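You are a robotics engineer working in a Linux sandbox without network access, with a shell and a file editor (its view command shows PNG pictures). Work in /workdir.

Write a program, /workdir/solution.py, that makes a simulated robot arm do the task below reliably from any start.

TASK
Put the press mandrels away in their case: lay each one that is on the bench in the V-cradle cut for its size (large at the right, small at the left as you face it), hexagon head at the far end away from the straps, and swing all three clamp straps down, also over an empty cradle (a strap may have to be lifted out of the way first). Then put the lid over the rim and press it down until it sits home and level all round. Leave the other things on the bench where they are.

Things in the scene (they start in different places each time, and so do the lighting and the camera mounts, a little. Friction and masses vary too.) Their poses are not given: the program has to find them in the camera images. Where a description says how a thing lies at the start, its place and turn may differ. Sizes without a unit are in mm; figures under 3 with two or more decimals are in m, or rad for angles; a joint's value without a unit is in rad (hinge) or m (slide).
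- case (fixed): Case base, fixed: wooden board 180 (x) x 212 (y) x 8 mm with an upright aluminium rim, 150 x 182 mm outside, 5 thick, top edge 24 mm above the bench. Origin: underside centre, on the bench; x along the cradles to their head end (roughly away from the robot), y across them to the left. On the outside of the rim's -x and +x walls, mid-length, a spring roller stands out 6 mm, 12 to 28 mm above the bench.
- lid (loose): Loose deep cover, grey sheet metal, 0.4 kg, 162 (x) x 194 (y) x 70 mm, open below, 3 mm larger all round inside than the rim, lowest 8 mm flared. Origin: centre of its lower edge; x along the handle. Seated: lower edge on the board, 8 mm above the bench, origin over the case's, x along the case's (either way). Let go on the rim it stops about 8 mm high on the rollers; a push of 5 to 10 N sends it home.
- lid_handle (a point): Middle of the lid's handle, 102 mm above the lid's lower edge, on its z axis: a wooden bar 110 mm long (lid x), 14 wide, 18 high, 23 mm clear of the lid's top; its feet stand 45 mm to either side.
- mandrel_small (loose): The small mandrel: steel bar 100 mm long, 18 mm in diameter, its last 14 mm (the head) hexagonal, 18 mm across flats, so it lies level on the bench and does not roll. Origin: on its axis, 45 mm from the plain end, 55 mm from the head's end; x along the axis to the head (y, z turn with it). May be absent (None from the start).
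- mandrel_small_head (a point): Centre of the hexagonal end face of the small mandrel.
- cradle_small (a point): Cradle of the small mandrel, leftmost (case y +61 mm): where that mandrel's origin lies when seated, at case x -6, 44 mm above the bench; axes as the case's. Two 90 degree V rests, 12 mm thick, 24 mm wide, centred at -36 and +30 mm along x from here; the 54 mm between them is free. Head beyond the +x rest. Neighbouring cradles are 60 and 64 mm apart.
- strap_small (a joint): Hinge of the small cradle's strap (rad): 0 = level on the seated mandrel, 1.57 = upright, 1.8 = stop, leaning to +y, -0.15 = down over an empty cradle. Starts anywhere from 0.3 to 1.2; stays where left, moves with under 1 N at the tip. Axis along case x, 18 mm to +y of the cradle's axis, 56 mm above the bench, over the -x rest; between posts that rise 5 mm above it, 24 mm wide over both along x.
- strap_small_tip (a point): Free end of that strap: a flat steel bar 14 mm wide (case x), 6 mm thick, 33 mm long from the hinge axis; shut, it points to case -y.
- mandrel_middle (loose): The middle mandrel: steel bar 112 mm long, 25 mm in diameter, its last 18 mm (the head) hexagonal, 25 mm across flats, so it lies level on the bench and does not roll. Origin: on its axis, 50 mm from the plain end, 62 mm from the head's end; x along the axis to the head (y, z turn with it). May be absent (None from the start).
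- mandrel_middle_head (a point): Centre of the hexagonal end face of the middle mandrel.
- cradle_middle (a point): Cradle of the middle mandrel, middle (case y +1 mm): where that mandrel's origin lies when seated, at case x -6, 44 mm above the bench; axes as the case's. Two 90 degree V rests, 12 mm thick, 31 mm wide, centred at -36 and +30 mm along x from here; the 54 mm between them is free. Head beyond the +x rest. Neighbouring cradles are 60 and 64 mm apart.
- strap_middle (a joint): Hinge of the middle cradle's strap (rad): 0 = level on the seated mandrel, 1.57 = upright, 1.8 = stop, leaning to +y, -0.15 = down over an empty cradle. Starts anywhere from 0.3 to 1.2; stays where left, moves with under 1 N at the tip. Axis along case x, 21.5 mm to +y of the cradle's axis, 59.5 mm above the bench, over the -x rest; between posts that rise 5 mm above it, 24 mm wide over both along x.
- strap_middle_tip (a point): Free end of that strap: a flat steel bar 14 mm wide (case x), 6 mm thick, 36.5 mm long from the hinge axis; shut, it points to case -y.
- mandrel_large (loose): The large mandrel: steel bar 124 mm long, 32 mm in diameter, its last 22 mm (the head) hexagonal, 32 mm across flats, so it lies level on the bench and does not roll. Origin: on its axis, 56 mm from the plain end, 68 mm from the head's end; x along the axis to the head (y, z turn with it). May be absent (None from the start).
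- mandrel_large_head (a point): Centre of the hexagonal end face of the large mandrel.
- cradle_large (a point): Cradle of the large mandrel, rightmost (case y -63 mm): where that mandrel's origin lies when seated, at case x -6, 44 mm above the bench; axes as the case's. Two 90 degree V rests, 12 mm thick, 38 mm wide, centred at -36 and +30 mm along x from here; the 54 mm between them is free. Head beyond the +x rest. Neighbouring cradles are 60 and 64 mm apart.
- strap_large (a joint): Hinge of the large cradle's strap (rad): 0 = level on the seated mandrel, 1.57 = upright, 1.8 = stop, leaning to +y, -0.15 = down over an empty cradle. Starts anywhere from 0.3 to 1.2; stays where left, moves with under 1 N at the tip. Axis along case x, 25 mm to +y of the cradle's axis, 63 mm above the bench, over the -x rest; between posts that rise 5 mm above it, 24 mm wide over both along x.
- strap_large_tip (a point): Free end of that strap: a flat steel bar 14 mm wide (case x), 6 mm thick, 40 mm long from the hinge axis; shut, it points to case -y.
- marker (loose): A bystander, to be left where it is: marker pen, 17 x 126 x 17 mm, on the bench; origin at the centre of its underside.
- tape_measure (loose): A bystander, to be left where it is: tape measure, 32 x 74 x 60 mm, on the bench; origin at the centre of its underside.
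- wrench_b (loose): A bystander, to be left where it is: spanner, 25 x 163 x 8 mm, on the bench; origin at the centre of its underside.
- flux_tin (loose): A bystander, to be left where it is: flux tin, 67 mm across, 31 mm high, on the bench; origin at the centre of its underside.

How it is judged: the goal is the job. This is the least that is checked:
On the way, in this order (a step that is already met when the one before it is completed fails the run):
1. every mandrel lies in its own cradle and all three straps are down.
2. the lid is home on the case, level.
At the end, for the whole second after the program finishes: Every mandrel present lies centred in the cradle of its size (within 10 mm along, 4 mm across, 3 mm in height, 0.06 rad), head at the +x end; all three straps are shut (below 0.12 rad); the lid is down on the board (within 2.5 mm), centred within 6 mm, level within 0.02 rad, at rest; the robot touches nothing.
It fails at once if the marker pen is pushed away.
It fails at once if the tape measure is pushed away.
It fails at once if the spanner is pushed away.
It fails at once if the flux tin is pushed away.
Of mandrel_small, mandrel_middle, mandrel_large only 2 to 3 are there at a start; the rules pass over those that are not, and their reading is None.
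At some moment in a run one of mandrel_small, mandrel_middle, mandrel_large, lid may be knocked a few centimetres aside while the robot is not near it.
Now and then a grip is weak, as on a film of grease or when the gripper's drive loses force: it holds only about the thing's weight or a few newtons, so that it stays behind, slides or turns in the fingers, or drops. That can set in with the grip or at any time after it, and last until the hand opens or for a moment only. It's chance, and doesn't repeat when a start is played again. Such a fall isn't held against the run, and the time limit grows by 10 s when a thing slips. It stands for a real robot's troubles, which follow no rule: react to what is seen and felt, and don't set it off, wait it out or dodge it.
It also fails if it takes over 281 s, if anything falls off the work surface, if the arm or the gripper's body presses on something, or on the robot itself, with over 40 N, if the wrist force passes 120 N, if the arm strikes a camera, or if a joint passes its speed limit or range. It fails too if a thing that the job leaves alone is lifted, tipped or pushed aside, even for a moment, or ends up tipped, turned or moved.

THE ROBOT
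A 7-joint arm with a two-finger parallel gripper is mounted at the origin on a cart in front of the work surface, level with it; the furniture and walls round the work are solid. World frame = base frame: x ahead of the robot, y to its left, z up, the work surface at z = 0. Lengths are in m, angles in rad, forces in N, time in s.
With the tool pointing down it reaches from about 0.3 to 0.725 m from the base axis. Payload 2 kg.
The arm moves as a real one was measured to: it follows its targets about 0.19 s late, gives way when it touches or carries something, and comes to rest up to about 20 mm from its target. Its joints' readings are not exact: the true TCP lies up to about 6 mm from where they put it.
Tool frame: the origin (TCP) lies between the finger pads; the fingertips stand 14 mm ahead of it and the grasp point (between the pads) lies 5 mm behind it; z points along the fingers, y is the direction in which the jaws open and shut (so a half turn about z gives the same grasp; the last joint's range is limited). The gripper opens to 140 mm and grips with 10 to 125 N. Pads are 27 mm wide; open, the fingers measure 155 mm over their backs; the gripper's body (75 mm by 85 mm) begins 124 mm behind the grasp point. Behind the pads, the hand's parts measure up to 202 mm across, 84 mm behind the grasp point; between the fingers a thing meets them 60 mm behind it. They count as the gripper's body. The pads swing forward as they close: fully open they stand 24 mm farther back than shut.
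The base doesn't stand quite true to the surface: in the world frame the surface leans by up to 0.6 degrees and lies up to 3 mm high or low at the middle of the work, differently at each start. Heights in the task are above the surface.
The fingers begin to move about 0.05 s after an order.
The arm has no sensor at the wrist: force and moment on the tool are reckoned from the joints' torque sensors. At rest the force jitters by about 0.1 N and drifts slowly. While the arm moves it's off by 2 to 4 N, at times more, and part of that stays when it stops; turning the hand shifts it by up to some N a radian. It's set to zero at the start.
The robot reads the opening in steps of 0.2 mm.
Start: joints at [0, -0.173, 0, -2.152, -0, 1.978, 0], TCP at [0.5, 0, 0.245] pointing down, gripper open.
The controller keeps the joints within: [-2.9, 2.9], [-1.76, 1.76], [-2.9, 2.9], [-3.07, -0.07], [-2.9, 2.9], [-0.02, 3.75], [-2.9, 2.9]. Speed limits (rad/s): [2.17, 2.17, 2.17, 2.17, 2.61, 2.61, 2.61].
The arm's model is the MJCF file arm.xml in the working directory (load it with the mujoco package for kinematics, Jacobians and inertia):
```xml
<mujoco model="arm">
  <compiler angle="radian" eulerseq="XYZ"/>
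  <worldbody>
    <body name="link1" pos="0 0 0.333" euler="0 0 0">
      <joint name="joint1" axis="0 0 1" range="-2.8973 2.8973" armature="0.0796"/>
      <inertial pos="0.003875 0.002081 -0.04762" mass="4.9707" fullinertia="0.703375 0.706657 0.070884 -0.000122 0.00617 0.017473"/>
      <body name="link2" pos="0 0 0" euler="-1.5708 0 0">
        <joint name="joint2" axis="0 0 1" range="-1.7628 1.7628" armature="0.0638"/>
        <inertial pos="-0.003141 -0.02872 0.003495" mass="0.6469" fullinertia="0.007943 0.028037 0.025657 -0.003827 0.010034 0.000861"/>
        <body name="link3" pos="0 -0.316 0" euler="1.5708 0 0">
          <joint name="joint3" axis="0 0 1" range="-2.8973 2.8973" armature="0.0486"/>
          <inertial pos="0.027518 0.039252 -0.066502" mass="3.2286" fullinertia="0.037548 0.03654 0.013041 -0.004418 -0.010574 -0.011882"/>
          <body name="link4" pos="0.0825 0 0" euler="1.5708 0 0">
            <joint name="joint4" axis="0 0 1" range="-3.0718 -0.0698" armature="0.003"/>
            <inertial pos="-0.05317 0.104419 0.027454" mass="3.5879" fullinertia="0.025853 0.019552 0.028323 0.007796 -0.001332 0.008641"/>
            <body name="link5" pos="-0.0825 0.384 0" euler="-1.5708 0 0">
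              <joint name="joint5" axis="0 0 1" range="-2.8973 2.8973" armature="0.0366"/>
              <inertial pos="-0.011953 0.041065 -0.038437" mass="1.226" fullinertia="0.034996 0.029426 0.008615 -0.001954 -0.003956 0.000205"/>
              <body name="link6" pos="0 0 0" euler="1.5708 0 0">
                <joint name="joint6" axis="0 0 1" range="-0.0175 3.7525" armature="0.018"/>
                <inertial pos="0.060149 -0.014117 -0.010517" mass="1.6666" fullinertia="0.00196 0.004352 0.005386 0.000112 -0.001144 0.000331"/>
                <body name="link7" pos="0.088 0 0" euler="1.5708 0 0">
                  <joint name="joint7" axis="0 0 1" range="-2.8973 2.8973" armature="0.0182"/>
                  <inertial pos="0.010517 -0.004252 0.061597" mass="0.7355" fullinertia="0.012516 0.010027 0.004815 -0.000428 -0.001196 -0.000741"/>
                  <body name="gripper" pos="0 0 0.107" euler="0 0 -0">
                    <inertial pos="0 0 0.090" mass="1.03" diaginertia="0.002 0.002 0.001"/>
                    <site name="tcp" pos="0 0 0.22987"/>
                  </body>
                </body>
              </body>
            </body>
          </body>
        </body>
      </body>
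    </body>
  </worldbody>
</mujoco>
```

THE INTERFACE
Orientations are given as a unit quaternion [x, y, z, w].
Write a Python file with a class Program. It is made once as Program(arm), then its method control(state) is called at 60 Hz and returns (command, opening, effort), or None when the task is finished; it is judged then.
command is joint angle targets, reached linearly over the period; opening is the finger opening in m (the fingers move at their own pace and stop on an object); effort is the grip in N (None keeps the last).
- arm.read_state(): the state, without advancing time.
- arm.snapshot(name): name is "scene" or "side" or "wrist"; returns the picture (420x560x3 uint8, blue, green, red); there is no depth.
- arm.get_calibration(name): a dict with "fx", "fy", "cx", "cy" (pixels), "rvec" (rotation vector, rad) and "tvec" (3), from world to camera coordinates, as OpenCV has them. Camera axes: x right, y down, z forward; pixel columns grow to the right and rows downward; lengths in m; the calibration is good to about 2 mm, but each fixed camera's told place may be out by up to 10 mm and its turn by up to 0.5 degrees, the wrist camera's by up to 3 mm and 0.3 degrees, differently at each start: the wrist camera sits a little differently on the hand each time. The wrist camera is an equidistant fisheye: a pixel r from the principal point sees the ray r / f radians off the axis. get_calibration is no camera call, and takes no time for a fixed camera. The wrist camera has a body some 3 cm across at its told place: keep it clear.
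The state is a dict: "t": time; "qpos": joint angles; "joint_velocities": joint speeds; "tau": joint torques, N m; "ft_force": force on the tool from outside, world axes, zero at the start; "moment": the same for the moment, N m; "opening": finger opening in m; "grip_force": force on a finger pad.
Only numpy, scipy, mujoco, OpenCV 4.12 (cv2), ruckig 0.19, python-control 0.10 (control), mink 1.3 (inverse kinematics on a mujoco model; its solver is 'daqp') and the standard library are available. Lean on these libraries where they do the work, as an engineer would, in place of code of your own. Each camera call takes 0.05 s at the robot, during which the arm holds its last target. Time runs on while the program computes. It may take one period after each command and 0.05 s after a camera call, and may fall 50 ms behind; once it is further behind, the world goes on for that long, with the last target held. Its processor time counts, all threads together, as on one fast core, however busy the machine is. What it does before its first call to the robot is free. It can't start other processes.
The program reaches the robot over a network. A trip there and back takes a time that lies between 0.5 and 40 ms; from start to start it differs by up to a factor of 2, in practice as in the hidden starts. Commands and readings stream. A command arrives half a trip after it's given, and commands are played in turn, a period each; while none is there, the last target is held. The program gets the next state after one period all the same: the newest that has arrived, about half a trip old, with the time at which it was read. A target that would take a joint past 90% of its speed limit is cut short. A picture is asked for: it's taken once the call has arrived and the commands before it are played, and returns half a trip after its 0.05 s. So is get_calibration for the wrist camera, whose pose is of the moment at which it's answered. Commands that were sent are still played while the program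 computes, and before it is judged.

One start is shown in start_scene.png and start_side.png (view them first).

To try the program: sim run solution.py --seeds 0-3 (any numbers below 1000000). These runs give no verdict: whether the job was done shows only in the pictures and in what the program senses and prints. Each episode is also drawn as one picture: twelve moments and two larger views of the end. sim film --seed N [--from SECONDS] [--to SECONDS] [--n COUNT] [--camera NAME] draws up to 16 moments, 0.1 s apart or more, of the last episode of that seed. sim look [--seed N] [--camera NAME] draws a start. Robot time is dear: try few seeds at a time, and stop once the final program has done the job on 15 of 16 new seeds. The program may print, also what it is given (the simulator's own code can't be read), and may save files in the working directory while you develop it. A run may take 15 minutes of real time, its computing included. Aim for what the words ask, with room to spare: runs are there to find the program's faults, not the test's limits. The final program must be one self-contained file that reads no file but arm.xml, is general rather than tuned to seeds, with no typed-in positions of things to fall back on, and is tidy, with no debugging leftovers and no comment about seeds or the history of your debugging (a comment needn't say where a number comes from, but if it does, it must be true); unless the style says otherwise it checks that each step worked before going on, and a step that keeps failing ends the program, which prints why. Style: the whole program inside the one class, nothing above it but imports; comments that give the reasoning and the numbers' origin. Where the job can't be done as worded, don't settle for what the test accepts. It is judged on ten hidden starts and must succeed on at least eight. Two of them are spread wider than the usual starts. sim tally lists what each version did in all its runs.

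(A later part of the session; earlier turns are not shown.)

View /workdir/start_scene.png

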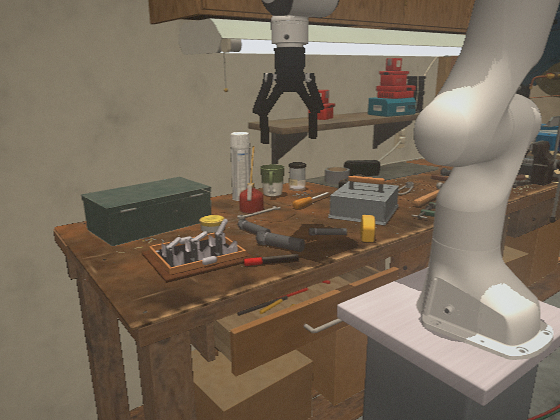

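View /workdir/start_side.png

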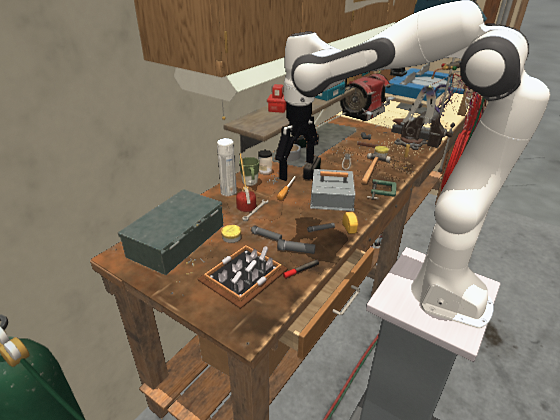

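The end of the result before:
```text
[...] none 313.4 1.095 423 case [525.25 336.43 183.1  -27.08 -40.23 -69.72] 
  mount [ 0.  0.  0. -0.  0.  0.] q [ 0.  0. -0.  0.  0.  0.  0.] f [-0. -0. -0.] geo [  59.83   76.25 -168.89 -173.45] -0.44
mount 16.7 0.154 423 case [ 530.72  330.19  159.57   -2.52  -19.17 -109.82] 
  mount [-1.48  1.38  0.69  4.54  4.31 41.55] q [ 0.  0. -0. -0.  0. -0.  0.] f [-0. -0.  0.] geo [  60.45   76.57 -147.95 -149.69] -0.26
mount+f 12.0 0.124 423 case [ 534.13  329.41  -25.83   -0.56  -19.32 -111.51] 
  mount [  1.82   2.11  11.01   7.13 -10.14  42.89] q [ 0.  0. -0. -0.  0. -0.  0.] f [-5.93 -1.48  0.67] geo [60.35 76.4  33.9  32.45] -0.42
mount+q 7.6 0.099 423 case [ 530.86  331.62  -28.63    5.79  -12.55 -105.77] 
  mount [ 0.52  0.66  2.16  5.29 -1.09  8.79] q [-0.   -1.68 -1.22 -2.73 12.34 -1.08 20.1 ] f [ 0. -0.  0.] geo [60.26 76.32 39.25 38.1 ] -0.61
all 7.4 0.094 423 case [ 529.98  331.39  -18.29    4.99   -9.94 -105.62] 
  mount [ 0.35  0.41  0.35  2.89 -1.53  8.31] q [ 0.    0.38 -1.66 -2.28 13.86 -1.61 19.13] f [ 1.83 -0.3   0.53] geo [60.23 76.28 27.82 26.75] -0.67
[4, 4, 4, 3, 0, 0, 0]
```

```bash
cd /workdir; cat > solution.py <<'EOF'
from collections import deque
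from itertools import product
from types import SimpleNamespace

import cv2
import mink
import mujoco
import numpy as np
import ruckig
from scipy.optimize import least_squares
from scipy.spatial.transform import Rotation


class Program:
    """Stows the mandrels, shuts the straps and seats the lid.

    The job is a generator that yields once per control period. All seeing is done with the
    wrist camera, by fitting the outlines of the known shapes to its pictures. Poses of things
    are 4x4 matrices; a pose of the hand is (x, y, z, yaw, tilt about x, tilt about y).
    Lengths are in m, angles in rad, forces in N.
    """

    DT = 1 / 60

    # ---- The things, from the task's description. A mandrel's frame is at mid-length here;
    # `middle` is how far that lies from the task's origin. Weights are those of solid steel.
    MANDRELS = {
        "small": SimpleNamespace(radius=0.009, length=0.100, head=0.014, middle=0.005,
                                 cradle_y=0.061, rest_width=0.024, weight=2.0),
        "middle": SimpleNamespace(radius=0.0125, length=0.112, head=0.018, middle=0.006,
                                  cradle_y=0.001, rest_width=0.031, weight=4.3),
        "large": SimpleNamespace(radius=0.016, length=0.124, head=0.022, middle=0.006,
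                                 cradle_y=-0.063, rest_width=0.038, weight=7.8),
    }
    SEAT_X, SEAT_Z = -0.006, 0.044
    REST_X = (-0.042, 0.024)            # the straps are over the first
    RIM_INSIDE, RIM_TOP, BOARD_TOP = (0.070, 0.086), 0.024, 0.008
    FLOOR_TOP = 0.009                   # the dark lining on the board
    LID_HALF, LID_TOP, HANDLE_Z, LID_WEIGHT = (0.081, 0.097), 0.070, 0.102, 3.9
    LID_FLARE = 0.003
    HANDLE_WIDTH = STRAP_WIDTH = 0.014
    STRAP_OPEN = 1.68                   # between upright and the stop

    # ---- The hand, from the task's description.
    TIP, PAD_HALF, FINGER, WIDE = 0.014, 0.0135, 0.0075, 0.140
    YAW_RANGE = 2.80                    # the last joint's 2.9, less room for tracking

    # ---- The arm, fitted to logged free motion: an impedance on the joints plus one on the
    # flange, Coulomb friction, a steady sag, and some 6 periods of dead time.
    JOINT_K = np.array([40., 30, 50, 25, 35, 25, 10])
    JOINT_D = np.array([4., 6, 5, 5, 3, 2, 1])
    FLANGE_K, FLANGE_D = np.repeat([400., 15], 3), np.repeat([37., 2], 3)
    FRICTION = np.array([1.0, 1.15, 0.7, 0.92, 0.7, 0.72, 0.5])
    BIAS, SAG, DEAD_TIME = np.array([-0.3, -0.1, 0.4, -0.3, 0, -0.32, 0]), 3.2, 6

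    # ---- The room. A cabinet and its lamp hang over the bench from x = 0.62 on, at y < 0.17
    # and z > 0.48 (triangulated with the fixed cameras). The wrist is 45 mm in radius and
    # ends 0.42 behind the TCP.
    WRIST_MAX_X, WRIST_FREE_Y, WRIST_FREE_Z, WRIST_BACK = 0.56, 0.25, 0.46, 0.42
    BENCH = (0.29, 0.73, -0.52, 0.52)   # the part within reach: x from, to, y from, to
    TRAVEL_Z = 0.135                    # fingertips clear the lid's handle and upright straps

    # ---- Colour, as log(red / blue), which shadows hardly change. In the pictures steel, lid
    # and lining are below 0.1, the marker's barrel is near 0.2, wood and the rim above 0.45.
    GREY, WOOD = 0.14, 0.40
    CELL = 0.0025                       # pixel size of the plan views

    def __init__(self, arm):
        self.arm = arm
        self.model = mujoco.MjModel.from_xml_path("arm.xml")
        self.data = mujoco.MjData(self.model)
        self.ik = mink.Configuration(self.model)
        self.ik_tool = mink.FrameTask("tcp", "site", position_cost=1.0, orientation_cost=0.3)
        self.ik_elbow = mink.PostureTask(self.model, cost=[0, 0, 1.0, 0, 0, 0, 0])
        self.ik_elbow.set_target(np.zeros(7))
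        self.otg = ruckig.Ruckig(6, self.DT)
        self.path, self.path_out = ruckig.InputParameter(6), ruckig.OutputParameter(6)
        self.path.synchronization = ruckig.Synchronization.Phase

        self.state = arm.read_state()
        self.lens = arm.get_calibration("wrist")
        self.joint_offset = np.zeros(7)
        q = np.array(self.state["qpos"])
        told = self.frame(np.ravel(self.lens["tvec"]), np.ravel(self.lens["rvec"]))
        self.mount = np.linalg.inv(told @ self.fk(q))

        self.refs = deque([q] * (self.DEAD_TIME + 1), maxlen=self.DEAD_TIME + 1)
        self.sent = deque([q] * self.DEAD_TIME, maxlen=self.DEAD_TIME)
        self.forces = deque([np.zeros(3)], maxlen=5)
        self.bias, self.friction = self.BIAS.copy(), self.FRICTION.copy()
        self.heading, self.last_speed = np.zeros(7), np.zeros(7)
        self.load, self.touching = 0.0, False
        self.opening, self.effort = self.WIDE, 40.0
        self.restart_path()

        self.case, self.lid = np.eye(4), None
        self.mandrels, self.seated, self.straps = {}, set(), {}
        self.overview = []
        self.job = self.run()

    def control(self, state):
        self.state = state
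        self.forces.append(np.array(state["ft_force"]))
        try:
            next(self.job)
        except StopIteration:
            return None
        except RuntimeError as why:
            self.say(f"giving up: {why}")
            return None
        return self.servo(), self.opening, self.effort

    def say(self, text):
        print(f"{self.state['t']:6.1f} s  {text}")

    # ================================================================== geometry

    @staticmethod
    def frame(position=(0, 0, 0), rotvec=(0, 0, 0)):
        pose = np.eye(4)
        pose[:3, :3] = cv2.Rodrigues(np.array(rotvec, float))[0]
        pose[:3, 3] = position
        return pose

    @staticmethod
    def apply(pose, points):
        return np.asarray(points) @ pose[:3, :3].T + pose[:3, 3]

    @staticmethod
    def wrap(angle, period=2 * np.pi):
        return (angle + period / 2) % period - period / 2

    @staticmethod
    def yaw_of(pose):
        return np.arctan2(pose[1, 0], pose[0, 0])

    @staticmethod
    def box(xs, ys, zs):
        return np.array(list(product(xs, ys, zs)), float)

    def bench_z(self, x, y):
        """Height of the bench, which is the plane that the case stands on."""
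        normal, origin = self.case[:3, 2], self.case[:3, 3]
        return origin[2] - (normal[0] * (x - origin[0]) + normal[1] * (y - origin[1])) / normal[2]

    def on_bench(self, x, y, height, yaw):
        pose = self.case @ self.frame(rotvec=(0, 0, yaw - self.yaw_of(self.case)))
        pose[:3, 3] = x, y, self.bench_z(x, y) + height
        return pose

    def seat(self, name):
        m = self.MANDRELS[name]
        return self.case @ self.frame((self.SEAT_X + m.middle, m.cradle_y, self.SEAT_Z))

    def hinge(self, name):
        """A strap's hinge in the case's frame, and its length; both grow with the radius."""
        m = self.MANDRELS[name]
        axis = (self.REST_X[0], m.cradle_y + m.radius + 0.009, self.SEAT_Z + m.radius + 0.003)
        return np.array(axis), m.radius + 0.024

    def strap_frame(self, name, angle):
        """The strap lies along this frame's -y."""
        return self.case @ self.frame(self.hinge(name)[0], (-angle, 0, 0))

    def tip_reach(self, opening):
        """Fingertips ahead of the TCP: the pads swing back on a 0.1 m link as they open."""
        return self.TIP - 0.1 + np.sqrt(0.1 ** 2 - (opening / 2 - 0.0045) ** 2)

    def fk(self, q, offset=None):
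        self.data.qpos[:] = q + (self.joint_offset if offset is None else offset)
        mujoco.mj_kinematics(self.model, self.data)
        pose = np.eye(4)
        pose[:3, :3], pose[:3, 3] = self.data.site_xmat[0].reshape(3, 3), self.data.site_xpos[0]
        return pose

    def tool(self):
        return self.fk(self.state["qpos"])

    def hand_matrix(self, hand):
        return (self.frame(hand[:3], (hand[4], hand[5], 0)) @ self.frame(rotvec=(0, 0, hand[3]))
                @ np.diag([1.0, -1, -1, 1]))

    def hand_pose(self, tool):
        """Inverse of hand_matrix, with the yaw on the turn that the last joint can make."""
        axis = np.cross([0, 0, -1.0], tool[:3, 2])
        tilt = axis / np.sinc(np.arccos(np.clip(-tool[2, 2], -1, 1)) / np.pi)
        yaw = self.yaw_of(self.frame(rotvec=-tilt) @ tool)
        bearing = np.arctan2(tool[1, 3], tool[0, 3])
        return np.r_[tool[:3, 3], bearing + self.wrap(yaw - bearing), tilt[:2]]

    def hand_at(self, pose, point=(0, 0, 0), turn=0.0):
        """The hand pointing down a thing's z axis, TCP at `point` of the thing's frame."""
        return self.hand_pose(pose @ self.frame(point, (0, 0, turn)) @ np.diag([1.0, -1, -1, 1]))

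    def can_turn_to(self, hand):
        wrist = self.apply(self.hand_matrix(hand), (0, 0, -self.WRIST_BACK))
        return abs(hand[3] - np.arctan2(wrist[1], wrist[0])) < self.YAW_RANGE

    def overreach(self, hand):
        """How far the wrist would be inside the margin kept to the cabinet."""
        wrist = self.apply(self.hand_matrix(hand), (0, 0, -self.WRIST_BACK))
        if wrist[1] > self.WRIST_FREE_Y or wrist[2] < self.WRIST_FREE_Z:
            return 0.0
        return max(0.0, wrist[0] - self.WRIST_MAX_X)

    def above(self, hand, z):
        """The hand raised to height z, leaning back as far as the cabinet demands."""
        raised = np.r_[hand[:2], z, hand[3:]]
        raised[5] -= self.overreach(raised) / self.WRIST_BACK
        return raised

    # ================================================================== motion

    def restart_path(self):
        self.hand = self.hand_pose(self.fk(self.refs[-1]))
        self.path.current_position = self.hand.tolist()
        self.path.current_velocity = self.path.current_acceleration = [0.0] * 6

    def servo(self):
        """Joint targets that make the soft, sticky arm follow `self.hand`.

        The target leads the reference by the deflection that yields the torque needed for
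        damping, inertia, load and friction. Bias and friction are learnt while a joint slides
        slowly. In contact nothing is learnt or corrected, so that the arm stays compliant.
        """
        self.ik.update(self.refs[-1] + self.joint_offset)
        self.ik_tool.set_target(mink.SE3.from_matrix(self.hand_matrix(self.hand)))
        for _ in range(2):
            step = mink.solve_ik(self.ik, [self.ik_tool, self.ik_elbow], 1.0, "daqp", 1e-9, limits=[])
            self.ik.integrate_inplace(step, 1.0)
        self.refs.append(self.ik.q - self.joint_offset)
        ref = self.refs[-1]
        ref_speed = (ref - self.refs[-2]) / self.DT
        ref_accel = (ref - 2 * self.refs[-2] + self.refs[-3]) / self.DT ** 2

        self.data.qpos[:] = ref
        mujoco.mj_forward(self.model, self.data)
        jac = np.zeros((6, 7))
        mujoco.mj_jacBody(self.model, self.data, jac[:3], jac[3:], self.model.body("gripper").id)
        stiffness = np.diag(self.JOINT_K) + jac.T * self.FLANGE_K @ jac
        damping = np.diag(self.JOINT_D) + jac.T * self.FLANGE_D @ jac
        weight = jac[2] * (self.SAG + self.load)

        def inertia(accel):
            torque = np.zeros(7)
            mujoco.mj_mulM(self.model, self.data, torque, accel)
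            return torque

        q, speed = np.array(self.state["qpos"]), np.array(self.state["joint_velocities"])
        error = self.refs[0] - q
        # `heading` is the side of the friction band that each joint is driven to. It follows
        # the reference's direction, and crosses over when a stuck joint has overshot.
        self.heading += ref_speed * self.DT / 5e-4
        if not self.touching:
            miss = error - np.clip(error, -3e-4, 3e-4)
            self.heading += np.clip(4000 * miss, -10, 10) * self.DT
            sliding = np.abs(speed) > 0.004
            surplus = (stiffness @ (self.sent[0] - q) - damping @ speed - weight - self.bias
                       - inertia((speed - self.last_speed) / self.DT) - self.friction * np.sign(speed))
            # At speed the uncertain dead time swamps this estimate, so it counts for less.
            surplus *= sliding / (1 + (stiffness @ speed / 6) ** 2)
            stuck = ~sliding & (self.heading * np.sign(miss) >= 1)
            self.bias += 0.07 * surplus + stuck * 1.5 * np.diag(stiffness) * miss * self.DT
            self.friction = np.clip(self.friction + 0.02 * surplus * np.sign(speed),
                                    0.5 * self.FRICTION, 1.5 * self.FRICTION)
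        self.heading = np.clip(self.heading, -1, 1)
        self.last_speed = speed

        torque = (damping @ ref_speed + inertia(ref_accel) + weight + self.bias
                  + 0.93 * self.friction * self.heading)
        self.sent.append(ref + np.linalg.solve(stiffness, torque) + 0.3 * error)
        return self.sent[-1]

    def wait(self, seconds):
        for _ in range(round(seconds / self.DT)):
            yield

    def move(self, goal, speed=0.3, blend=0.0, until=None):
        """Straight line to `goal`. Returns early within `blend` of it, so that the next move
        rounds the corner. Brakes and returns True as soon as `until()` holds."""
        self.path.control_interface = ruckig.ControlInterface.Position
        self.path.target_position = list(goal)
        self.path.max_velocity = [speed] * 3 + [1.3, 0.6, 0.6]
        self.path.max_acceleration = [0.8] * 3 + [3.5, 1.5, 1.5]
        self.path.max_jerk = [5.0] * 3 + [20.0, 8.0, 8.0]
        stopped = False
        while True:
            if until and not stopped and until():
                stopped = True
                self.path.control_interface = ruckig.ControlInterface.Velocity
            result = self.otg.update(self.path, self.path_out)
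            self.path_out.pass_to_input(self.path)
            self.hand = np.array(self.path_out.new_position)
            yield
            near = not stopped and np.linalg.norm(self.hand[:3] - goal[:3]) < blend
            if result != ruckig.Result.Working or near:
                return stopped

    def travel(self, goal, until=None):
        """Up to a safe height, then across to `goal`, which must be at such a height."""
        if self.hand[2] < self.TRAVEL_Z - 0.01:
            if (yield from self.move(self.above(self.hand, self.TRAVEL_Z), blend=0.012, until=until)):
                return True
        # Between two safe poses the wrist could still cut the cabinet's corner.
        line = [self.hand + s * (goal - self.hand) for s in np.linspace(0.05, 0.95, 19)]
        worst = max(line, key=self.overreach)
        if self.overreach(worst) > 0.003:
            via = worst - [self.overreach(worst), 0, 0, 0, 0, 0]
            if (yield from self.move(via, blend=0.02, until=until)):
                return True
        return (yield from self.move(goal, until=until))

    def settle(self, tolerance=0.001):
        yield from self.wait(0.15)
        for _ in range(90):
            near = np.linalg.norm(self.tool()[:3, 3] - self.hand[:3]) < tolerance
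            if near and np.abs(self.state["joint_velocities"]).max() < 0.006:
                return
            yield

    def force(self):
        return np.mean(self.forces, axis=0)

    def feel(self, goal, limit, speed=0.02, until=None):
        """Move compliantly until the force against the hand has grown by `limit`; says if so."""
        back = -self.hand_matrix(self.hand)[:3, 2]
        free = self.force()
        self.touching = True
        return (yield from self.move(goal, speed, until=lambda: (
            (self.force() - free) @ back > limit or (until is not None and until()))))

    def ease_off(self, gap):
        """Take the pressure off a contact and stand `gap` above where it was met."""
        yield from self.wait(0.1)
        goal = self.hand.copy()
        goal[2] = self.tool()[2, 3] + gap
        yield from self.move(goal, 0.05)
        yield from self.wait(0.15)

    def fingers(self, opening, effort=None):
        """Set the opening and wait until the fingers have come to rest."""
        self.opening, self.effort = opening, effort or self.effort
        seen = deque(maxlen=12)
        for _ in range(150):
            seen.append(self.state["opening"])
            if abs(seen[-1] - opening) < 0.001 or (len(seen) == seen.maxlen and np.ptp(seen) < 3e-4):
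                return
            yield

    # ================================================================== pictures

    def look(self):
        yield from self.fingers(self.opening)
        yield from self.settle(0.01)
        before = np.array(self.state["qpos"])
        picture = self.arm.snapshot("wrist")
        view = self.make_view(picture, (before + self.arm.read_state()["qpos"]) / 2, self.state["opening"])
        yield
        return view

    def look_at(self, point, yaw, shift=(0, 0), z=None):
        """A picture with the camera over `point`, plus `shift` along the hand's x and y."""
        self.opening = self.WIDE
        turn = self.frame(rotvec=(0, 0, yaw))
        x, y, _ = point[:3] + self.apply(turn, (0.04 + shift[0], shift[1] - 0.01, 0))
        hand = self.hand_at(turn, self.apply(np.linalg.inv(turn), (x, y, 0)))
        bearing = np.arctan2(y, x)
        hand[3] = np.clip(hand[3], bearing - self.YAW_RANGE + 0.1, bearing + self.YAW_RANGE - 0.1)
        yield from self.travel(self.above(hand, z or self.TRAVEL_Z))
        return (yield from self.look())

    def make_view(self, picture, q, opening):
        """Channels: warmth, log brightness, red minus blue, brightness, greenness."""
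        blue, green, red = cv2.split(picture.astype(np.float32) + 4)
        bright = (blue + green + red) / 3
        maps = cv2.merge([np.log(red / blue), np.log(bright), red - blue, bright, np.log(green / red)])
        return SimpleNamespace(maps=maps, q=q, clear=self.clear_of_hand(opening, picture.shape[:2]))

    def clear_of_hand(self, opening, shape):
        """Mask of the pixels that the gripper does not hide, from a few convex blocks that
        were matched to its outline in the pictures."""
        half, tip = opening / 2, self.tip_reach(opening)
        pad = self.box((-0.0135, 0.0135), (half, half + self.FINGER), (tip, tip - 0.07))
        elbow = self.box((-0.0135, 0.0135), (half + 0.004, half + 0.034), (tip - 0.074, tip - 0.096))
        knuckle = self.box((-0.019, 0.019), (half + 0.002, half + 0.016), (tip - 0.076, tip - 0.09))
        root = self.box((-0.019, 0.019), (0.0, 0.022), (-0.16, -0.18))
        shoulder = self.box((-0.0135, 0.0135), (0.03, 0.068), (-0.15, -0.19))
        body = self.box((-0.038, 0.038), (0, 0.045), (-0.135, -0.2))
        blocks = [pad, np.r_[pad[1::2], elbow], np.r_[knuckle, root], np.r_[elbow, shoulder], body]
        hidden = np.zeros(shape, np.uint8)
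        for block, side in product(blocks, (1, -1)):
            filled = ((block[:, None] + block[None]) / 2).reshape(-1, 3) * (1, side, 1)
            pixels = self.project(np.linalg.inv(self.mount), filled)
            cv2.fillConvexPoly(hidden, cv2.convexHull(np.int32(pixels)), 1)
        hidden[[0, -1]] = hidden[:, [0, -1]] = 1
        return np.float32(1 - cv2.dilate(hidden, np.ones((7, 7), np.uint8)))

    def camera(self, view):
        return self.fk(view.q) @ self.mount

    def project(self, to_camera, points):
        p = self.apply(to_camera, points)
        off_axis = np.hypot(p[..., 0], p[..., 1]) + 1e-12
        scale = (np.arctan2(off_axis, p[..., 2]) / off_axis)[..., None]
        return p[..., :2] * scale * (self.lens["fx"], self.lens["fy"]) + (self.lens["cx"], self.lens["cy"])

    @staticmethod
    def sample(view, pixels):
        """The channels at a 2-D array of pixels, and whether each pixel can be seen."""
        pixels = np.float32(pixels)
        return (cv2.remap(view.maps, pixels, None, cv2.INTER_LINEAR),
                cv2.remap(view.clear, pixels, None, cv2.INTER_LINEAR) > 0.99)

    def sample_points(self, view, pose, points):
        return self.sample(view, self.project(np.linalg.inv(self.camera(view)) @ pose, points))

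    def plan_grid(self, area, height):
        x, y = np.meshgrid(np.arange(area[0], area[1], self.CELL),
                           np.arange(area[2], area[3], self.CELL), indexing="ij")
        return np.dstack([x, y, self.bench_z(x, y) + height])

    def plan_view(self, views, grid, feature):
        """A feature of the channels on a plane, averaged over the views that see each cell."""
        total, count = 0.0, 0.0
        for view in views:
            maps, seen = self.sample_points(view, np.eye(4), grid)
            total, count = total + feature(maps) * seen, count + seen
        return np.float32(total / np.maximum(count, 1))

    def greyness(self, maps):
        """+1 on steel, lid and lining, -1 on wood."""
        return np.clip((self.GREY - maps[..., 0]) / 0.08, -1, 1)

    def best_rectangles(self, plan, grid, half, margin, yaws, count=1):
        """Where a plan view is high inside a rectangle and low round it: (score, x, y, yaw)."""
        size = int((np.hypot(*half) + margin) / self.CELL) + 1
        x, y = np.mgrid[-size:size + 1, -size:size + 1] * self.CELL
        scores = []
        for yaw in yaws:
            outside = np.maximum(np.abs(x * np.cos(yaw) + y * np.sin(yaw)) - half[0],
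                                 np.abs(y * np.cos(yaw) - x * np.sin(yaw)) - half[1])
            inner, outer = (outside < 0) & (outside > -0.03), (outside > 0) & (outside < margin)
            kernel = np.float32(inner / inner.sum() - outer / outer.sum()) / 2
            scores.append(cv2.filter2D(plan, -1, kernel, borderType=cv2.BORDER_CONSTANT))
        best, which, found = np.max(scores, axis=0), np.argmax(scores, axis=0), []
        for _ in range(count):
            cell = np.unravel_index(best.argmax(), best.shape)
            found.append((best[cell], *grid[cell][:2], yaws[which[cell]]))
            best[np.linalg.norm(grid - grid[cell], axis=2) < 0.025] = -np.inf
        return found

    # ================================================================== outline fitting

    @staticmethod
    def silhouette(corners, eye, count=90):
        """Points along the outline of a convex body seen from `eye`, and the tangents there."""
        rays = corners - eye
        axis = rays.mean(axis=0) / np.linalg.norm(rays.mean(axis=0))
        across = np.linalg.svd(axis[None])[2][1:]
        flat = rays @ across.T / (rays @ axis)[:, None]
        hull = cv2.convexHull(np.float32(flat), returnPoints=False).ravel()
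        hull = np.r_[hull, hull[0]]
        run = np.r_[0, np.cumsum(np.linalg.norm(np.diff(flat[hull], axis=0), axis=1))]
        at = np.interp((np.arange(count) + 0.5) / count * run[-1], run, np.arange(len(hull)))
        side = at.astype(int)
        chord = corners[hull[side + 1]] - corners[hull[side]]
        return (corners[hull[side]] + chord * (at - side)[:, None],
                chord / np.linalg.norm(chord, axis=1, keepdims=True))

    def mandrel_outline(self, name):
        m = self.MANDRELS[name]
        angle = np.linspace(0, 2 * np.pi, 24, endpoint=False)
        corners = np.array([(x, m.radius * np.cos(a), m.radius * np.sin(a))
                            for x in (-m.length / 2, m.length / 2) for a in angle])
        return lambda eye: self.silhouette(corners, eye)

    def lid_outline(self, eye):
        x, y = self.LID_HALF
        wide_x, wide_y = x + self.LID_FLARE, y + self.LID_FLARE
        corners = np.r_[self.box((-x, x), (-y, y), [self.LID_TOP]),
                        self.box((-wide_x, wide_x), (-wide_y, wide_y), [0])]
        return self.silhouette(corners, eye, 140)

    def lining_outline(self, eye):
        """The lining ends at the foot of a wall whose inner face is seen, else at its top."""
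        points, tangents = [], []
        for axis, side in product((0, 1), (-1, 1)):
            wall = np.zeros((32, 3))
            wall[:, axis] = side * self.RIM_INSIDE[axis]
            wall[:, 1 - axis] = np.linspace(-0.9, 0.9, 32) * self.RIM_INSIDE[1 - axis]
            wall[:, 2] = self.FLOOR_TOP if side * eye[axis] < self.RIM_INSIDE[axis] else self.RIM_TOP
            points.append(wall)
            tangents.append(np.tile(np.eye(3)[1 - axis], (32, 1)))
        return np.vstack(points), np.vstack(tangents)

    def profiles(self, view, pose, outline, offsets):
        """Samples the picture across an outline, at `offsets` pixels outward."""
        to_camera = np.linalg.inv(self.camera(view)) @ pose
        points, tangents = outline(np.linalg.inv(to_camera)[:3, 3])
        pixels = self.project(to_camera, points)
        normals = (self.project(to_camera, points + 1e-3 * tangents) - pixels)[:, ::-1] * (1, -1)
        normals /= np.linalg.norm(normals, axis=1, keepdims=True) + 1e-12
        normals *= np.sign(np.sum(normals * (pixels - pixels.mean(axis=0)), axis=1, keepdims=True))
        maps, seen = self.sample(view, pixels[:, None] + normals[:, None] * np.array(offsets)[:, None])
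        return points, pixels, normals, maps, seen

    def find_edges(self, view, pose, outline, reach, grey_on_grey=False):
        """Looks up to `reach` pixels to either side of an outline for the true edge: a step
        from grey to wood or, if allowed, a step in brightness between two greys."""
        offsets = np.arange(-reach - 3, reach + 3.25, 0.5)
        points, pixels, normals, maps, seen = self.profiles(view, pose, outline, offsets)
        inner, outer, at = maps[:, 3:-9], maps[:, 9:-3], offsets[6:-6]
        usable = seen[:, 3:-9] & seen[:, 9:-3] & (inner[..., 0] < self.GREY + 0.1)
        to_wood = outer[..., 0] > self.WOOD
        strength = to_wood * (1 + 0.2 * (outer[..., 0] - inner[..., 0]))
        if grey_on_grey:
            step = np.abs(outer[..., 1] - inner[..., 1]) + 2 * (outer[..., 0] - inner[..., 0])
            strength = np.where(to_wood, strength, np.tanh(2 * step) * (step > 0.12))
        strength = strength * usable * np.exp(-0.5 * (at / reach) ** 2)
        rows, peak = np.arange(len(points)), strength.argmax(axis=1)
        # The centroid of the slope of a linear channel places the edge without a bias
        # towards the darker side.
        linear = np.where(to_wood[rows, peak, None], maps[..., 2], maps[..., 3])
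        window = peak[:, None] + np.arange(2, 10)
        slope = np.diff(linear, axis=1)[rows[:, None], window] ** 2 + 1e-9
        shift = np.sum(slope * (offsets[window] + 0.25), axis=1) / slope.sum(axis=1)
        visible = seen[:, len(offsets) // 2 - 3] & seen[:, len(offsets) // 2 + 3]
        found = visible & (strength[rows, peak] > 0)
        return SimpleNamespace(points=points[found], normals=normals[found], visible=visible.sum(),
                               total=len(points), pixels=(pixels + normals * shift[:, None])[found])

    def edge_errors(self, to_camera, edges):
        return np.sum((self.project(to_camera, edges.points) - edges.pixels) * edges.normals, axis=1)

    def fit(self, views, guess, outline, sigma, reaches=(10, 5, 3), grey_on_grey=False):
        """The pose that matches an outline to the views, held to `guess` within `sigma` (along,
        then about, its own axes), and the share of the visible outline that agrees with it."""
        cameras = [np.linalg.inv(self.camera(view)) for view in views]
        sigma, x = np.array(sigma), np.zeros(6)

        def pose(x):
            return guess @ self.frame(*np.split(x * sigma, 2))

        def errors(x):
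            at = pose(x)
            return np.concatenate([self.edge_errors(c @ at, e) for c, e in zip(cameras, edges)] + [x])

        for reach in reaches:
            edges = [self.find_edges(view, pose(x), outline, reach, grey_on_grey) for view in views]
            x = least_squares(errors, x, loss="cauchy", f_scale=reach / 4, max_nfev=10, ftol=1e-3).x
        visible = max(sum(e.visible for e in edges), 0.2 * sum(e.total for e in edges))
        return pose(x), np.sum(np.abs(errors(x)[:-6]) < 1.3) / visible

    # ================================================================== finding the things

    def find_case(self, views):
        grid = self.plan_grid(self.BENCH, self.FLOOR_TOP)
        # The lining is dark, which tells it from the lid: only wood and dark grey count.
        plan = self.plan_view(views, grid, self.greyness)
        candidates = self.best_rectangles(plan, grid, self.RIM_INSIDE, 0.015, np.arange(-0.75, 0.76, 0.075), 4)
        fits = [self.fit(views[-1:], self.on_bench(x, y, 0, yaw), self.lining_outline,
                         (0.02, 0.02, 0.004, 0.01, 0.01, 0.1)) for _, x, y, yaw in candidates]
        return max(fits, key=lambda fit: fit[1])

    def calibrate(self, views):
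        """Fits the case's pose together with the errors of the camera mount and the joints.

        The priors follow the task's error bounds; the wrist joints' are wider because fits
        showed offsets of 10 to 40 mrad there. Joint 1's offset only turns the whole world.
        """
        sigma = np.r_[0.02, 0.02, 0.004, 0.007, 0.007, 0.1, [0.002] * 3, [0.003] * 3,
                      1e-6, 0.004, 0.004, 0.004, 0.01, 0.01, 0.025]
        level = self.frame((*self.case[:2, 3], 0), (0, 0, self.yaw_of(self.case)))
        told, x = self.mount, np.zeros(len(sigma))

        def unpack(x):
            v = x * sigma
            return level @ self.frame(v[:3], v[3:6]), told @ self.frame(v[6:9], v[9:12]), v[12:]

        def errors(x):
            case, mount, offset = unpack(x)
            return np.concatenate([self.edge_errors(np.linalg.inv(self.fk(view.q, offset) @ mount) @ case, e)
                                   for view, e in zip(views, edges)] + [x])

        for reach in (16, 8, 3):
            edges = [self.find_edges(view, self.case, self.lining_outline, reach) for view in views]
            x = least_squares(errors, x, loss="soft_l1", f_scale=reach / 8, max_nfev=12, ftol=1e-3).x
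            self.case, self.mount, self.joint_offset = unpack(x)
        self.restart_path()
        return np.sum(np.abs(errors(x)[:-len(x)]) < 1.0) / sum(e.visible for e in edges)

    def read_strap(self, views, name):
        """The angle at which the strap's outline is brightest inside and darker outside."""
        length = self.hinge(name)[1]
        corners = np.r_[self.box((-0.007, 0.007), (-0.006, 0.005 - length), (-0.003, 0.003)),
                        self.box((-0.003, 0.003), [-length], (-0.003, 0.003))]
        angles, scores = np.arange(-0.15, 1.81, 0.075), []
        for angle in angles:
            score = 0.0
            for view in views:
                points, _, _, maps, seen = self.profiles(view, self.strap_frame(name, angle),
                                                         lambda eye: self.silhouette(corners, eye, 40), (-2, 2))
                step = np.tanh(2 * (maps[:, 0, 1] - maps[:, 1, 1]))
                steel = maps[:, 0, 0] < self.GREY
                free = seen.all(axis=1) & (points[:, 1] < -0.01)
                score += np.sum(np.where(steel, step, -0.5) * free) / 40
            scores.append(score)
        return angles[np.argmax(scores)]

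    def ring_contrast(self, views, name, pose):
        """How well a bright line shows just short of the head, as it does on every mandrel."""
        m = self.MANDRELS[name]
        along = m.length / 2 - m.head + np.arange(-0.009, 0.0061, 0.0005)
        contrasts = []
        for view in views:
            eye = self.apply(np.linalg.inv(pose), self.camera(view)[:3, 3])
            around = np.arctan2(eye[2], eye[1]) + np.linspace(-0.6, 0.6, 7)
            points = np.array([[(x, m.radius * np.cos(a), m.radius * np.sin(a)) for a in around] for x in along])
            maps, seen = self.sample_points(view, pose, points)
            if seen.mean() > 0.9:
                level = maps[..., 1]
                ridge = level[6:-6] - np.maximum(level[:-12], level[12:])
                contrasts.append(np.median(ridge, axis=1).max())
        return np.mean(contrasts) if contrasts else 0.0

    def fit_mandrel(self, views, name, guess, sigma):
        """Fits a mandrel and turns it head first. The quality is 0 if it shows no ring."""
        pose, quality = self.fit(views, guess, self.mandrel_outline(name), sigma, grey_on_grey=True)
        ends = [pose, pose @ self.frame(rotvec=(0, 0, np.pi))]
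        rings = [self.ring_contrast(views, name, end) for end in ends]
        return ends[np.argmax(rings)], quality * (max(rings) > 0.1)

    def find_mandrel(self, views, name, area):
        m = self.MANDRELS[name]
        grid = self.plan_grid(area, m.radius)
        plan = self.plan_view(views, grid, self.greyness)
        candidates = self.best_rectangles(plan, grid, (m.length / 2, m.radius), 0.008,
                                          np.arange(0, np.pi, np.pi / 24), 3)
        fits = [self.fit_mandrel(views, name, self.on_bench(x, y, m.radius, yaw),
                                 (0.02, 0.02, 0.002, 1e-6, 0.02, 0.2))
                for score, x, y, yaw in candidates if score > 0.3]
        pose, quality = max(fits, key=lambda fit: fit[1], default=(None, 0))
        return pose if quality > 0.55 else None

    def find_lid(self, views, area):
        grid = self.plan_grid(area, self.LID_TOP)
        plan = self.plan_view(views, grid, self.greyness)
        candidates = self.best_rectangles(plan, grid, self.LID_HALF, 0.02, np.arange(0, np.pi, np.pi / 24), 2)
        fits = [self.fit(views, self.on_bench(x, y, 0, yaw + turn), self.lid_outline,
                         (0.03, 0.03, 0.01, 0.05, 0.05, 0.2), (24, 12, 6, 3))
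                for (_, x, y, yaw), turn in product(candidates, (0, np.pi / 2))]
        pose, quality = max(fits, key=lambda fit: fit[1])
        return pose if quality > 0.6 else None

    def around(self, pose, radius):
        x, y = pose[:2, 3]
        return x - radius, x + radius, y - radius, y + radius

    def survey(self):
        """Pictures of the whole bench from the start height, beginning on the nearer side."""
        self.opening, self.overview = self.WIDE, []
        for y in sorted((-0.24, 0.0, 0.24), reverse=bool(self.hand[1] > 0.1)):
            yield from self.travel(np.array([0.52, y, 0.24, 0, 0, 0]))
            self.overview.append((yield from self.look()))

    def learn_scene(self):
        yield from self.survey()
        case, quality = max((self.find_case([view]) for view in self.overview), key=lambda fit: fit[1])
        if quality < 0.5:
            raise RuntimeError("the case is nowhere to be seen")
        self.case = self.frame((*case[:2, 3], 0), (0, 0, self.yaw_of(case)))
        # Turning and tilting the hand over the case separates the mount's errors from the joints'.
        views = []
        for point, turn, tilt in (((0.03, -0.04, 0.15), -1.5, (0, 0)), ((0.0, 0.0, 0.15), 0, (0, -0.25)),
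                                  ((0.03, 0.0, 0.14), 0, (-0.2, 0)), ((0.0, 0.03, 0.135), 1.5, (0, 0))):
            hand = self.hand_at(self.case, point, turn) + np.r_[0, 0, 0, 0, tilt]
            yield from self.travel(self.above(hand, hand[2]))
            views.append((yield from self.look()))
        if self.calibrate(views + self.overview) < 0.5:
            raise RuntimeError("the pictures of the case do not agree with each other")
        self.straps = {name: self.read_strap(views, name) for name in self.MANDRELS}
        self.lid = self.find_lid(self.overview, self.BENCH)
        for name in self.MANDRELS:
            pose = self.find_mandrel(self.overview, name, self.BENCH)
            if pose is not None:
                self.mandrels[name] = pose
        self.say(f"mandrels on the bench: {', '.join(self.mandrels)}")

    def inspect_case(self):
        """Two pictures of the case, slanting along the cradles so that the straps show in profile."""
        views = []
        for shift in ((0.04, 0.03), (-0.07, 0.03)):
            views.append((yield from self.look_at(self.case[:3, 3], self.yaw_of(self.case), shift)))
        self.straps = {name: self.read_strap(views, name) for name in self.MANDRELS}
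        self.seated = {name for name in self.mandrels if self.is_seated(views, name)}
        return views

    def is_seated(self, views, name):
        seat = self.seat(name)
        pose, quality = self.fit(views, seat, self.mandrel_outline(name),
                                 (0.01, 0.004, 0.004, 1e-6, 0.06, 0.06), (5, 3), grey_on_grey=True)
        off = np.linalg.inv(seat) @ pose
        return (quality > 0.4 and self.ring_contrast(views, name, pose) > 0.1
                and np.all(np.abs(off[:3, 3]) < (0.007, 0.003, 0.003)) and np.hypot(*off[1:3, 0]) < 0.05)

    # ================================================================== straps

    def lift_strap(self, name):
        """Pinches the strap's sides near its tip, lightly, and leads it round the hinge."""
        axis, length = self.hinge(name)

        def hand(angle, lift=0.0):
            arm = length - 0.008
            point = axis + (0, -arm * np.cos(angle), arm * np.sin(angle) + self.TIP - 0.007 + lift)
            return self.hand_at(self.case, point, np.pi / 2)

        start = self.straps[name]
        self.opening = 0.034
        yield from self.travel(self.above(hand(start), self.TRAVEL_Z))
        yield from self.fingers(0.034)
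        yield from self.move(hand(start, 0.02), 0.15)
        yield from self.settle(0.002)
        if not (yield from self.feel(hand(start), 6, 0.05)):
            yield from self.fingers(0.0, 10)
            if abs(self.state["opening"] - self.STRAP_WIDTH) < 0.004:
                for angle in np.arange(start + 0.2, self.STRAP_OPEN, 0.2):
                    yield from self.move(hand(angle), 0.04, blend=0.003)
                yield from self.move(hand(self.STRAP_OPEN + 0.08), 0.04)
                yield from self.wait(0.25)
            yield from self.fingers(0.034)
        self.touching = False
        yield from self.move(self.above(self.hand, self.TRAVEL_Z), 0.15)

    def open_straps(self, names):
        for _ in range(4):
            low = [name for name in self.MANDRELS if name in names and self.straps[name] < 1.45]
            if not low:
                return
            for name in low:
                yield from self.lift_strap(name)
            yield from self.inspect_case()
        raise RuntimeError(f"the strap of the {low[0]} cradle will not stay up")

    def press_strap(self, name):
        """Sweeps the strap over with the shut fingers and presses it down. Returns the angle
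        that follows from the height at which the fingers stopped."""
        axis, length = self.hinge(name)
        lever = length - 0.012

        def hand(y, z):
            return self.hand_at(self.case, axis + (0, y, z + self.TIP))

        self.opening = 0.0
        yield from self.travel(self.above(hand(0.027, 0), self.TRAVEL_Z))
        yield from self.fingers(0.0, 40)
        yield from self.move(hand(0.027, 0.02), 0.15, blend=0.002)
        yield from self.move(hand(-lever, 0.018), 0.06)
        yield from self.settle(0.002)
        yield from self.feel(hand(-lever, -0.018), 6)
        yield from self.wait(0.15)
        height = self.apply(np.linalg.inv(self.case), self.tool()[:3, 3])[2] - self.TIP - axis[2] - 0.003
        yield from self.move(hand(-lever, 0.02), 0.1, blend=0.01)
        self.touching = False
        return np.arctan2(height, lever)

    def shut_straps(self):
        # From the right, so that the fingers never end a sweep against an upright strap.
        todo = list(self.MANDRELS)[::-1]
        for _ in range(3):
            felt = {}
            for name in todo:
                felt[name] = yield from self.press_strap(name)
            yield from self.inspect_case()
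            todo = [name for name in todo if felt[name] > 0.15 or self.straps[name] > 0.4]
            if not todo:
                return
        raise RuntimeError(f"the strap of the {todo[0]} cradle will not go down")

    # ================================================================== mandrels

    def locate_mandrel(self, name):
        """A close look just before the grasp, since things get knocked about."""
        last = self.mandrels[name]
        views = []
        for shift in ((0.0, 0.06), (-0.03, 0.0)):
            views.append((yield from self.look_at(last[:3, 3], self.yaw_of(last), shift)))
        pose = self.find_mandrel(views, name, self.around(last, 0.15))
        return pose, views

    def pick_mandrel(self, name, pose):
        m = self.MANDRELS[name]
        opening = 2 * m.radius + 0.018
        down = self.tip_reach(opening) - m.radius
        turn = 0.0 if self.can_turn_to(self.hand_at(pose)) else np.pi
        self.opening = opening
        yield from self.travel(self.above(self.hand_at(pose, (-0.001, 0, 0), turn), self.TRAVEL_Z))
        yield from self.fingers(opening)
        yield from self.move(self.hand_at(pose, (-0.001, 0, down + 0.012), turn), 0.12)
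        yield from self.settle()
        yield from self.feel(self.hand_at(pose, (-0.001, 0, down - 0.015), turn), 4)
        yield from self.ease_off(0.002)
        yield from self.fingers(0.0, 70)
        return np.linalg.inv(self.tool()) @ pose

    def stow_mandrel(self, name):
        m = self.MANDRELS[name]
        pose, views = yield from self.locate_mandrel(name)
        if pose is None:
            raise RuntimeError("lost")
        held = yield from self.pick_mandrel(name, pose)

        def lost():
            return self.state["opening"] < 2 * m.radius - 0.003

        self.load = m.weight
        yield from self.move(self.hand + (0, 0, 0.015, 0, 0, 0), 0.1, blend=0.005)
        self.touching = False
        turn = 0.0 if held[0, 0] > 0 else np.pi
        place = self.hand_at(self.seat(name), (-0.001 - held[0, 3] * held[0, 0], -0.0007, held[2, 3]), turn)
        if not (yield from self.travel(self.above(place, self.TRAVEL_Z), lost)):
            yield from self.look()
            if not (yield from self.move(place + (0, 0, 0.012, 0, 0, 0), 0.1, until=lost)):
                yield from self.settle()
                yield from self.feel(place - (0, 0, 0.02, 0, 0, 0), m.weight + 2, until=lost)
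                self.say(f"seat {1e3 * (self.tool()[2, 3] - place[2]):.1f}")
                self.load = 0.0
                yield from self.ease_off(0.0)
                yield from self.fingers(2 * m.radius + 0.014)
        self.load = 0.0
        yield from self.move(self.hand + (0, 0, 0.015, 0, 0, 0), 0.1, blend=0.005)
        self.touching = False
        yield from self.move(self.above(self.hand, self.TRAVEL_Z), 0.15)

    # ================================================================== lid

    def locate_lid(self, last):
        yaw = self.yaw_of(self.case) + self.wrap(self.yaw_of(last) - self.yaw_of(self.case), np.pi)
        views = []
        for shift in ((0.0, 0.07), (-0.01, -0.02)):
            views.append((yield from self.look_at(last[:3, 3], yaw, shift, 0.2)))
        return self.find_lid(views, self.around(last, 0.22))

    def fit_lid_on(self):
        pose = yield from self.locate_lid(self.lid)
        if abs(self.wrap(self.yaw_of(pose) - self.yaw_of(self.case))) > np.pi / 2:
            pose = pose @ self.frame(rotvec=(0, 0, np.pi))
        grasp = self.hand_at(pose, (0, 0, self.HANDLE_Z - 0.008))
        self.opening = 0.05
        yield from self.travel(self.above(grasp, 0.16))
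        yield from self.fingers(0.05)
        yield from self.move(grasp, 0.1)
        yield from self.settle()
        self.touching = True
        yield from self.fingers(0.0, 70)
        held = np.linalg.inv(self.tool()) @ pose
        self.load = self.LID_WEIGHT
        yield from self.move(self.hand + (0, 0, 0.015, 0, 0, 0), 0.1, blend=0.005)
        self.touching = False
        yield from self.move(self.above(self.hand, 0.19), 0.2, blend=0.01)

        def hand(height):
            return self.hand_pose(self.case @ self.frame((0, 0, height)) @ np.linalg.inv(held))

        yield from self.travel(hand(0.095))
        view = yield from self.look()
        seen, quality = self.fit([view], self.fk(view.q) @ held, self.lid_outline, (0.01, 0.003, 0.005, 0.01, 0.03, 0.02))
        off = np.linalg.inv(self.fk(view.q) @ held) @ seen
        self.say(f"lid in hand {quality:.2f} {np.round(off[:3, 3] * 1e3, 1)} {Rotation.from_matrix(off[:3, :3]).as_rotvec().round(3)}")
        yield from self.move(hand(0.036), 0.08)
        yield from self.settle()
        yield from self.feel(hand(-0.03), 24)
        yield from self.wait(0.2)
        self.say(f"lid at {np.round((np.linalg.inv(self.case) @ self.tool() @ held)[:3, 3] * 1e3, 1)}")
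        self.load = 0.0
        yield from self.ease_off(0.0)
        yield from self.fingers(0.05)
        self.touching = False
        yield from self.move(self.above(self.hand, 0.2), 0.15)
        pose = yield from self.locate_lid(self.case)
        off = np.linalg.inv(self.case) @ pose
        self.say(f"lid seen {np.round(off[:3, 3] * 1e3, 1)} {off[:2, 2].round(3)}")

    def run(self):
        yield from self.learn_scene()
        yield from self.open_straps(self.mandrels)
        for name in self.mandrels:
            yield from self.stow_mandrel(name)
            yield from self.inspect_case()
        yield from self.shut_straps()
        yield from self.fit_lid_on()
EOF
cat > dev/off.py <<'EOF'
import sys,pickle,glob,time,cv2,numpy as np
sys.path.insert(0,'/workdir'); from solution import Program
np.set_printoptions(precision=3,suppress=True,linewidth=170)
class Arm:
    def __init__(s,st,c): s.st,s.c=st,c
    def read_state(s): return s.st
    def get_calibration(s,n): return s.c
def draw(p,im,v,pose,outline,col=(0,255,0),k=1):
    pts,px,n,_,seen=p.profiles(v,pose,outline,(0,))
    for u,s in zip(px,seen[:,0]):
        if s: cv2.circle(im,tuple(np.int32((u+.5)*k*8-4)),6,col,-1,cv2.LINE_AA,3)
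def sheet(I,n,name='s.png'):
    I=list(I); I+=[I[0]*0]*(-len(I)%n); cv2.imwrite(name,np.vstack([np.hstack(I[i:i+n]) for i in range(0,len(I),n)]))
EOF
cat > dev/t1.py <<'EOF'
exec(open('dev/off.py').read())
log,sh=pickle.load(open(glob.glob('data/ex2*')[0],'rb'))
p=Program(Arm(sh[0][2],sh[0][1]))
V=[p.make_view(s[0],s[2]['qpos'],s[2]['opening']) for s in sh]
t=time.time(); 
for i in (0,2,7): c,q=p.find_case([V[i]]); print(c[:3,3],p.yaw_of(c),q,time.time()-t)
c,q=p.find_case([V[2]]); p.case=c
print(p.calibrate([V[i] for i in (0,2,3,4,5,6,9)]),p.case[:3,3],p.case[:3,2],p.joint_offset*1e3,time.time()-t)
S={n:p.read_strap(V[2:6],n) for n in p.MANDRELS}; print(S,time.time()-t)
for i in range(2,6): print([p.read_strap([V[i]],n).round(2) for n in p.MANDRELS])
M={n:p.find_mandrel([V[0],V[7],V[2]],n,p.BENCH) for n in p.MANDRELS}; print([m[:3,[3,0]].T.ravel() for m in M.values()],time.time()-t)
L=p.find_lid([V[0],V[7]],p.BENCH); print(L,time.time()-t)
for fl in (-.002,0,.002,.003,.004,.005):
  for h in (-.003,-.002,-.001,0):
    p.LID_FLARE=fl-h; p.LID_HALF=(.081+h,.097+h); l,q=p.fit([V[i] for i in (0,6,7,8,9)],L,p.lid_outline,(.03,.03,.01,.05,.05,.2)); print(fl,h,q.round(2),l[:3,3]*1e3,p.bench_z(*l[:2,3])*1e3)
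del p.LID_FLARE,p.LID_HALF
I=[]
for i in (0,2,3,7,8,11,13,15,10):
    im=sh[i][0].copy(); im[cv2.Canny(np.uint8(V[i].clear*255),50,100)>0]=(255,0,255)
    draw(p,im,V[i],p.case,p.lining_outline); draw(p,im,V[i],L,p.lid_outline,(255,0,0))
    for n in M: draw(p,im,V[i],M[n],p.mandrel_outline(n))
    I.append(im)
sheet(I,3)
for n in M:
    m=p.MANDRELS[n]; xs=np.arange(-.01,.006,.001); print(n,p.sample_points(V[1],M[n],np.array([[(m.length/2-m.head+x,0,m.radius)] for x in xs]))[0][:,0,3].round(),p.ring_contrast([V[0]],n,M[n]),p.ring_contrast([V[0]],n,M[n]@p.frame(rotvec=(0,0,np.pi))))
EOF
OMP_NUM_THREADS=1 python dev/t1.py
```

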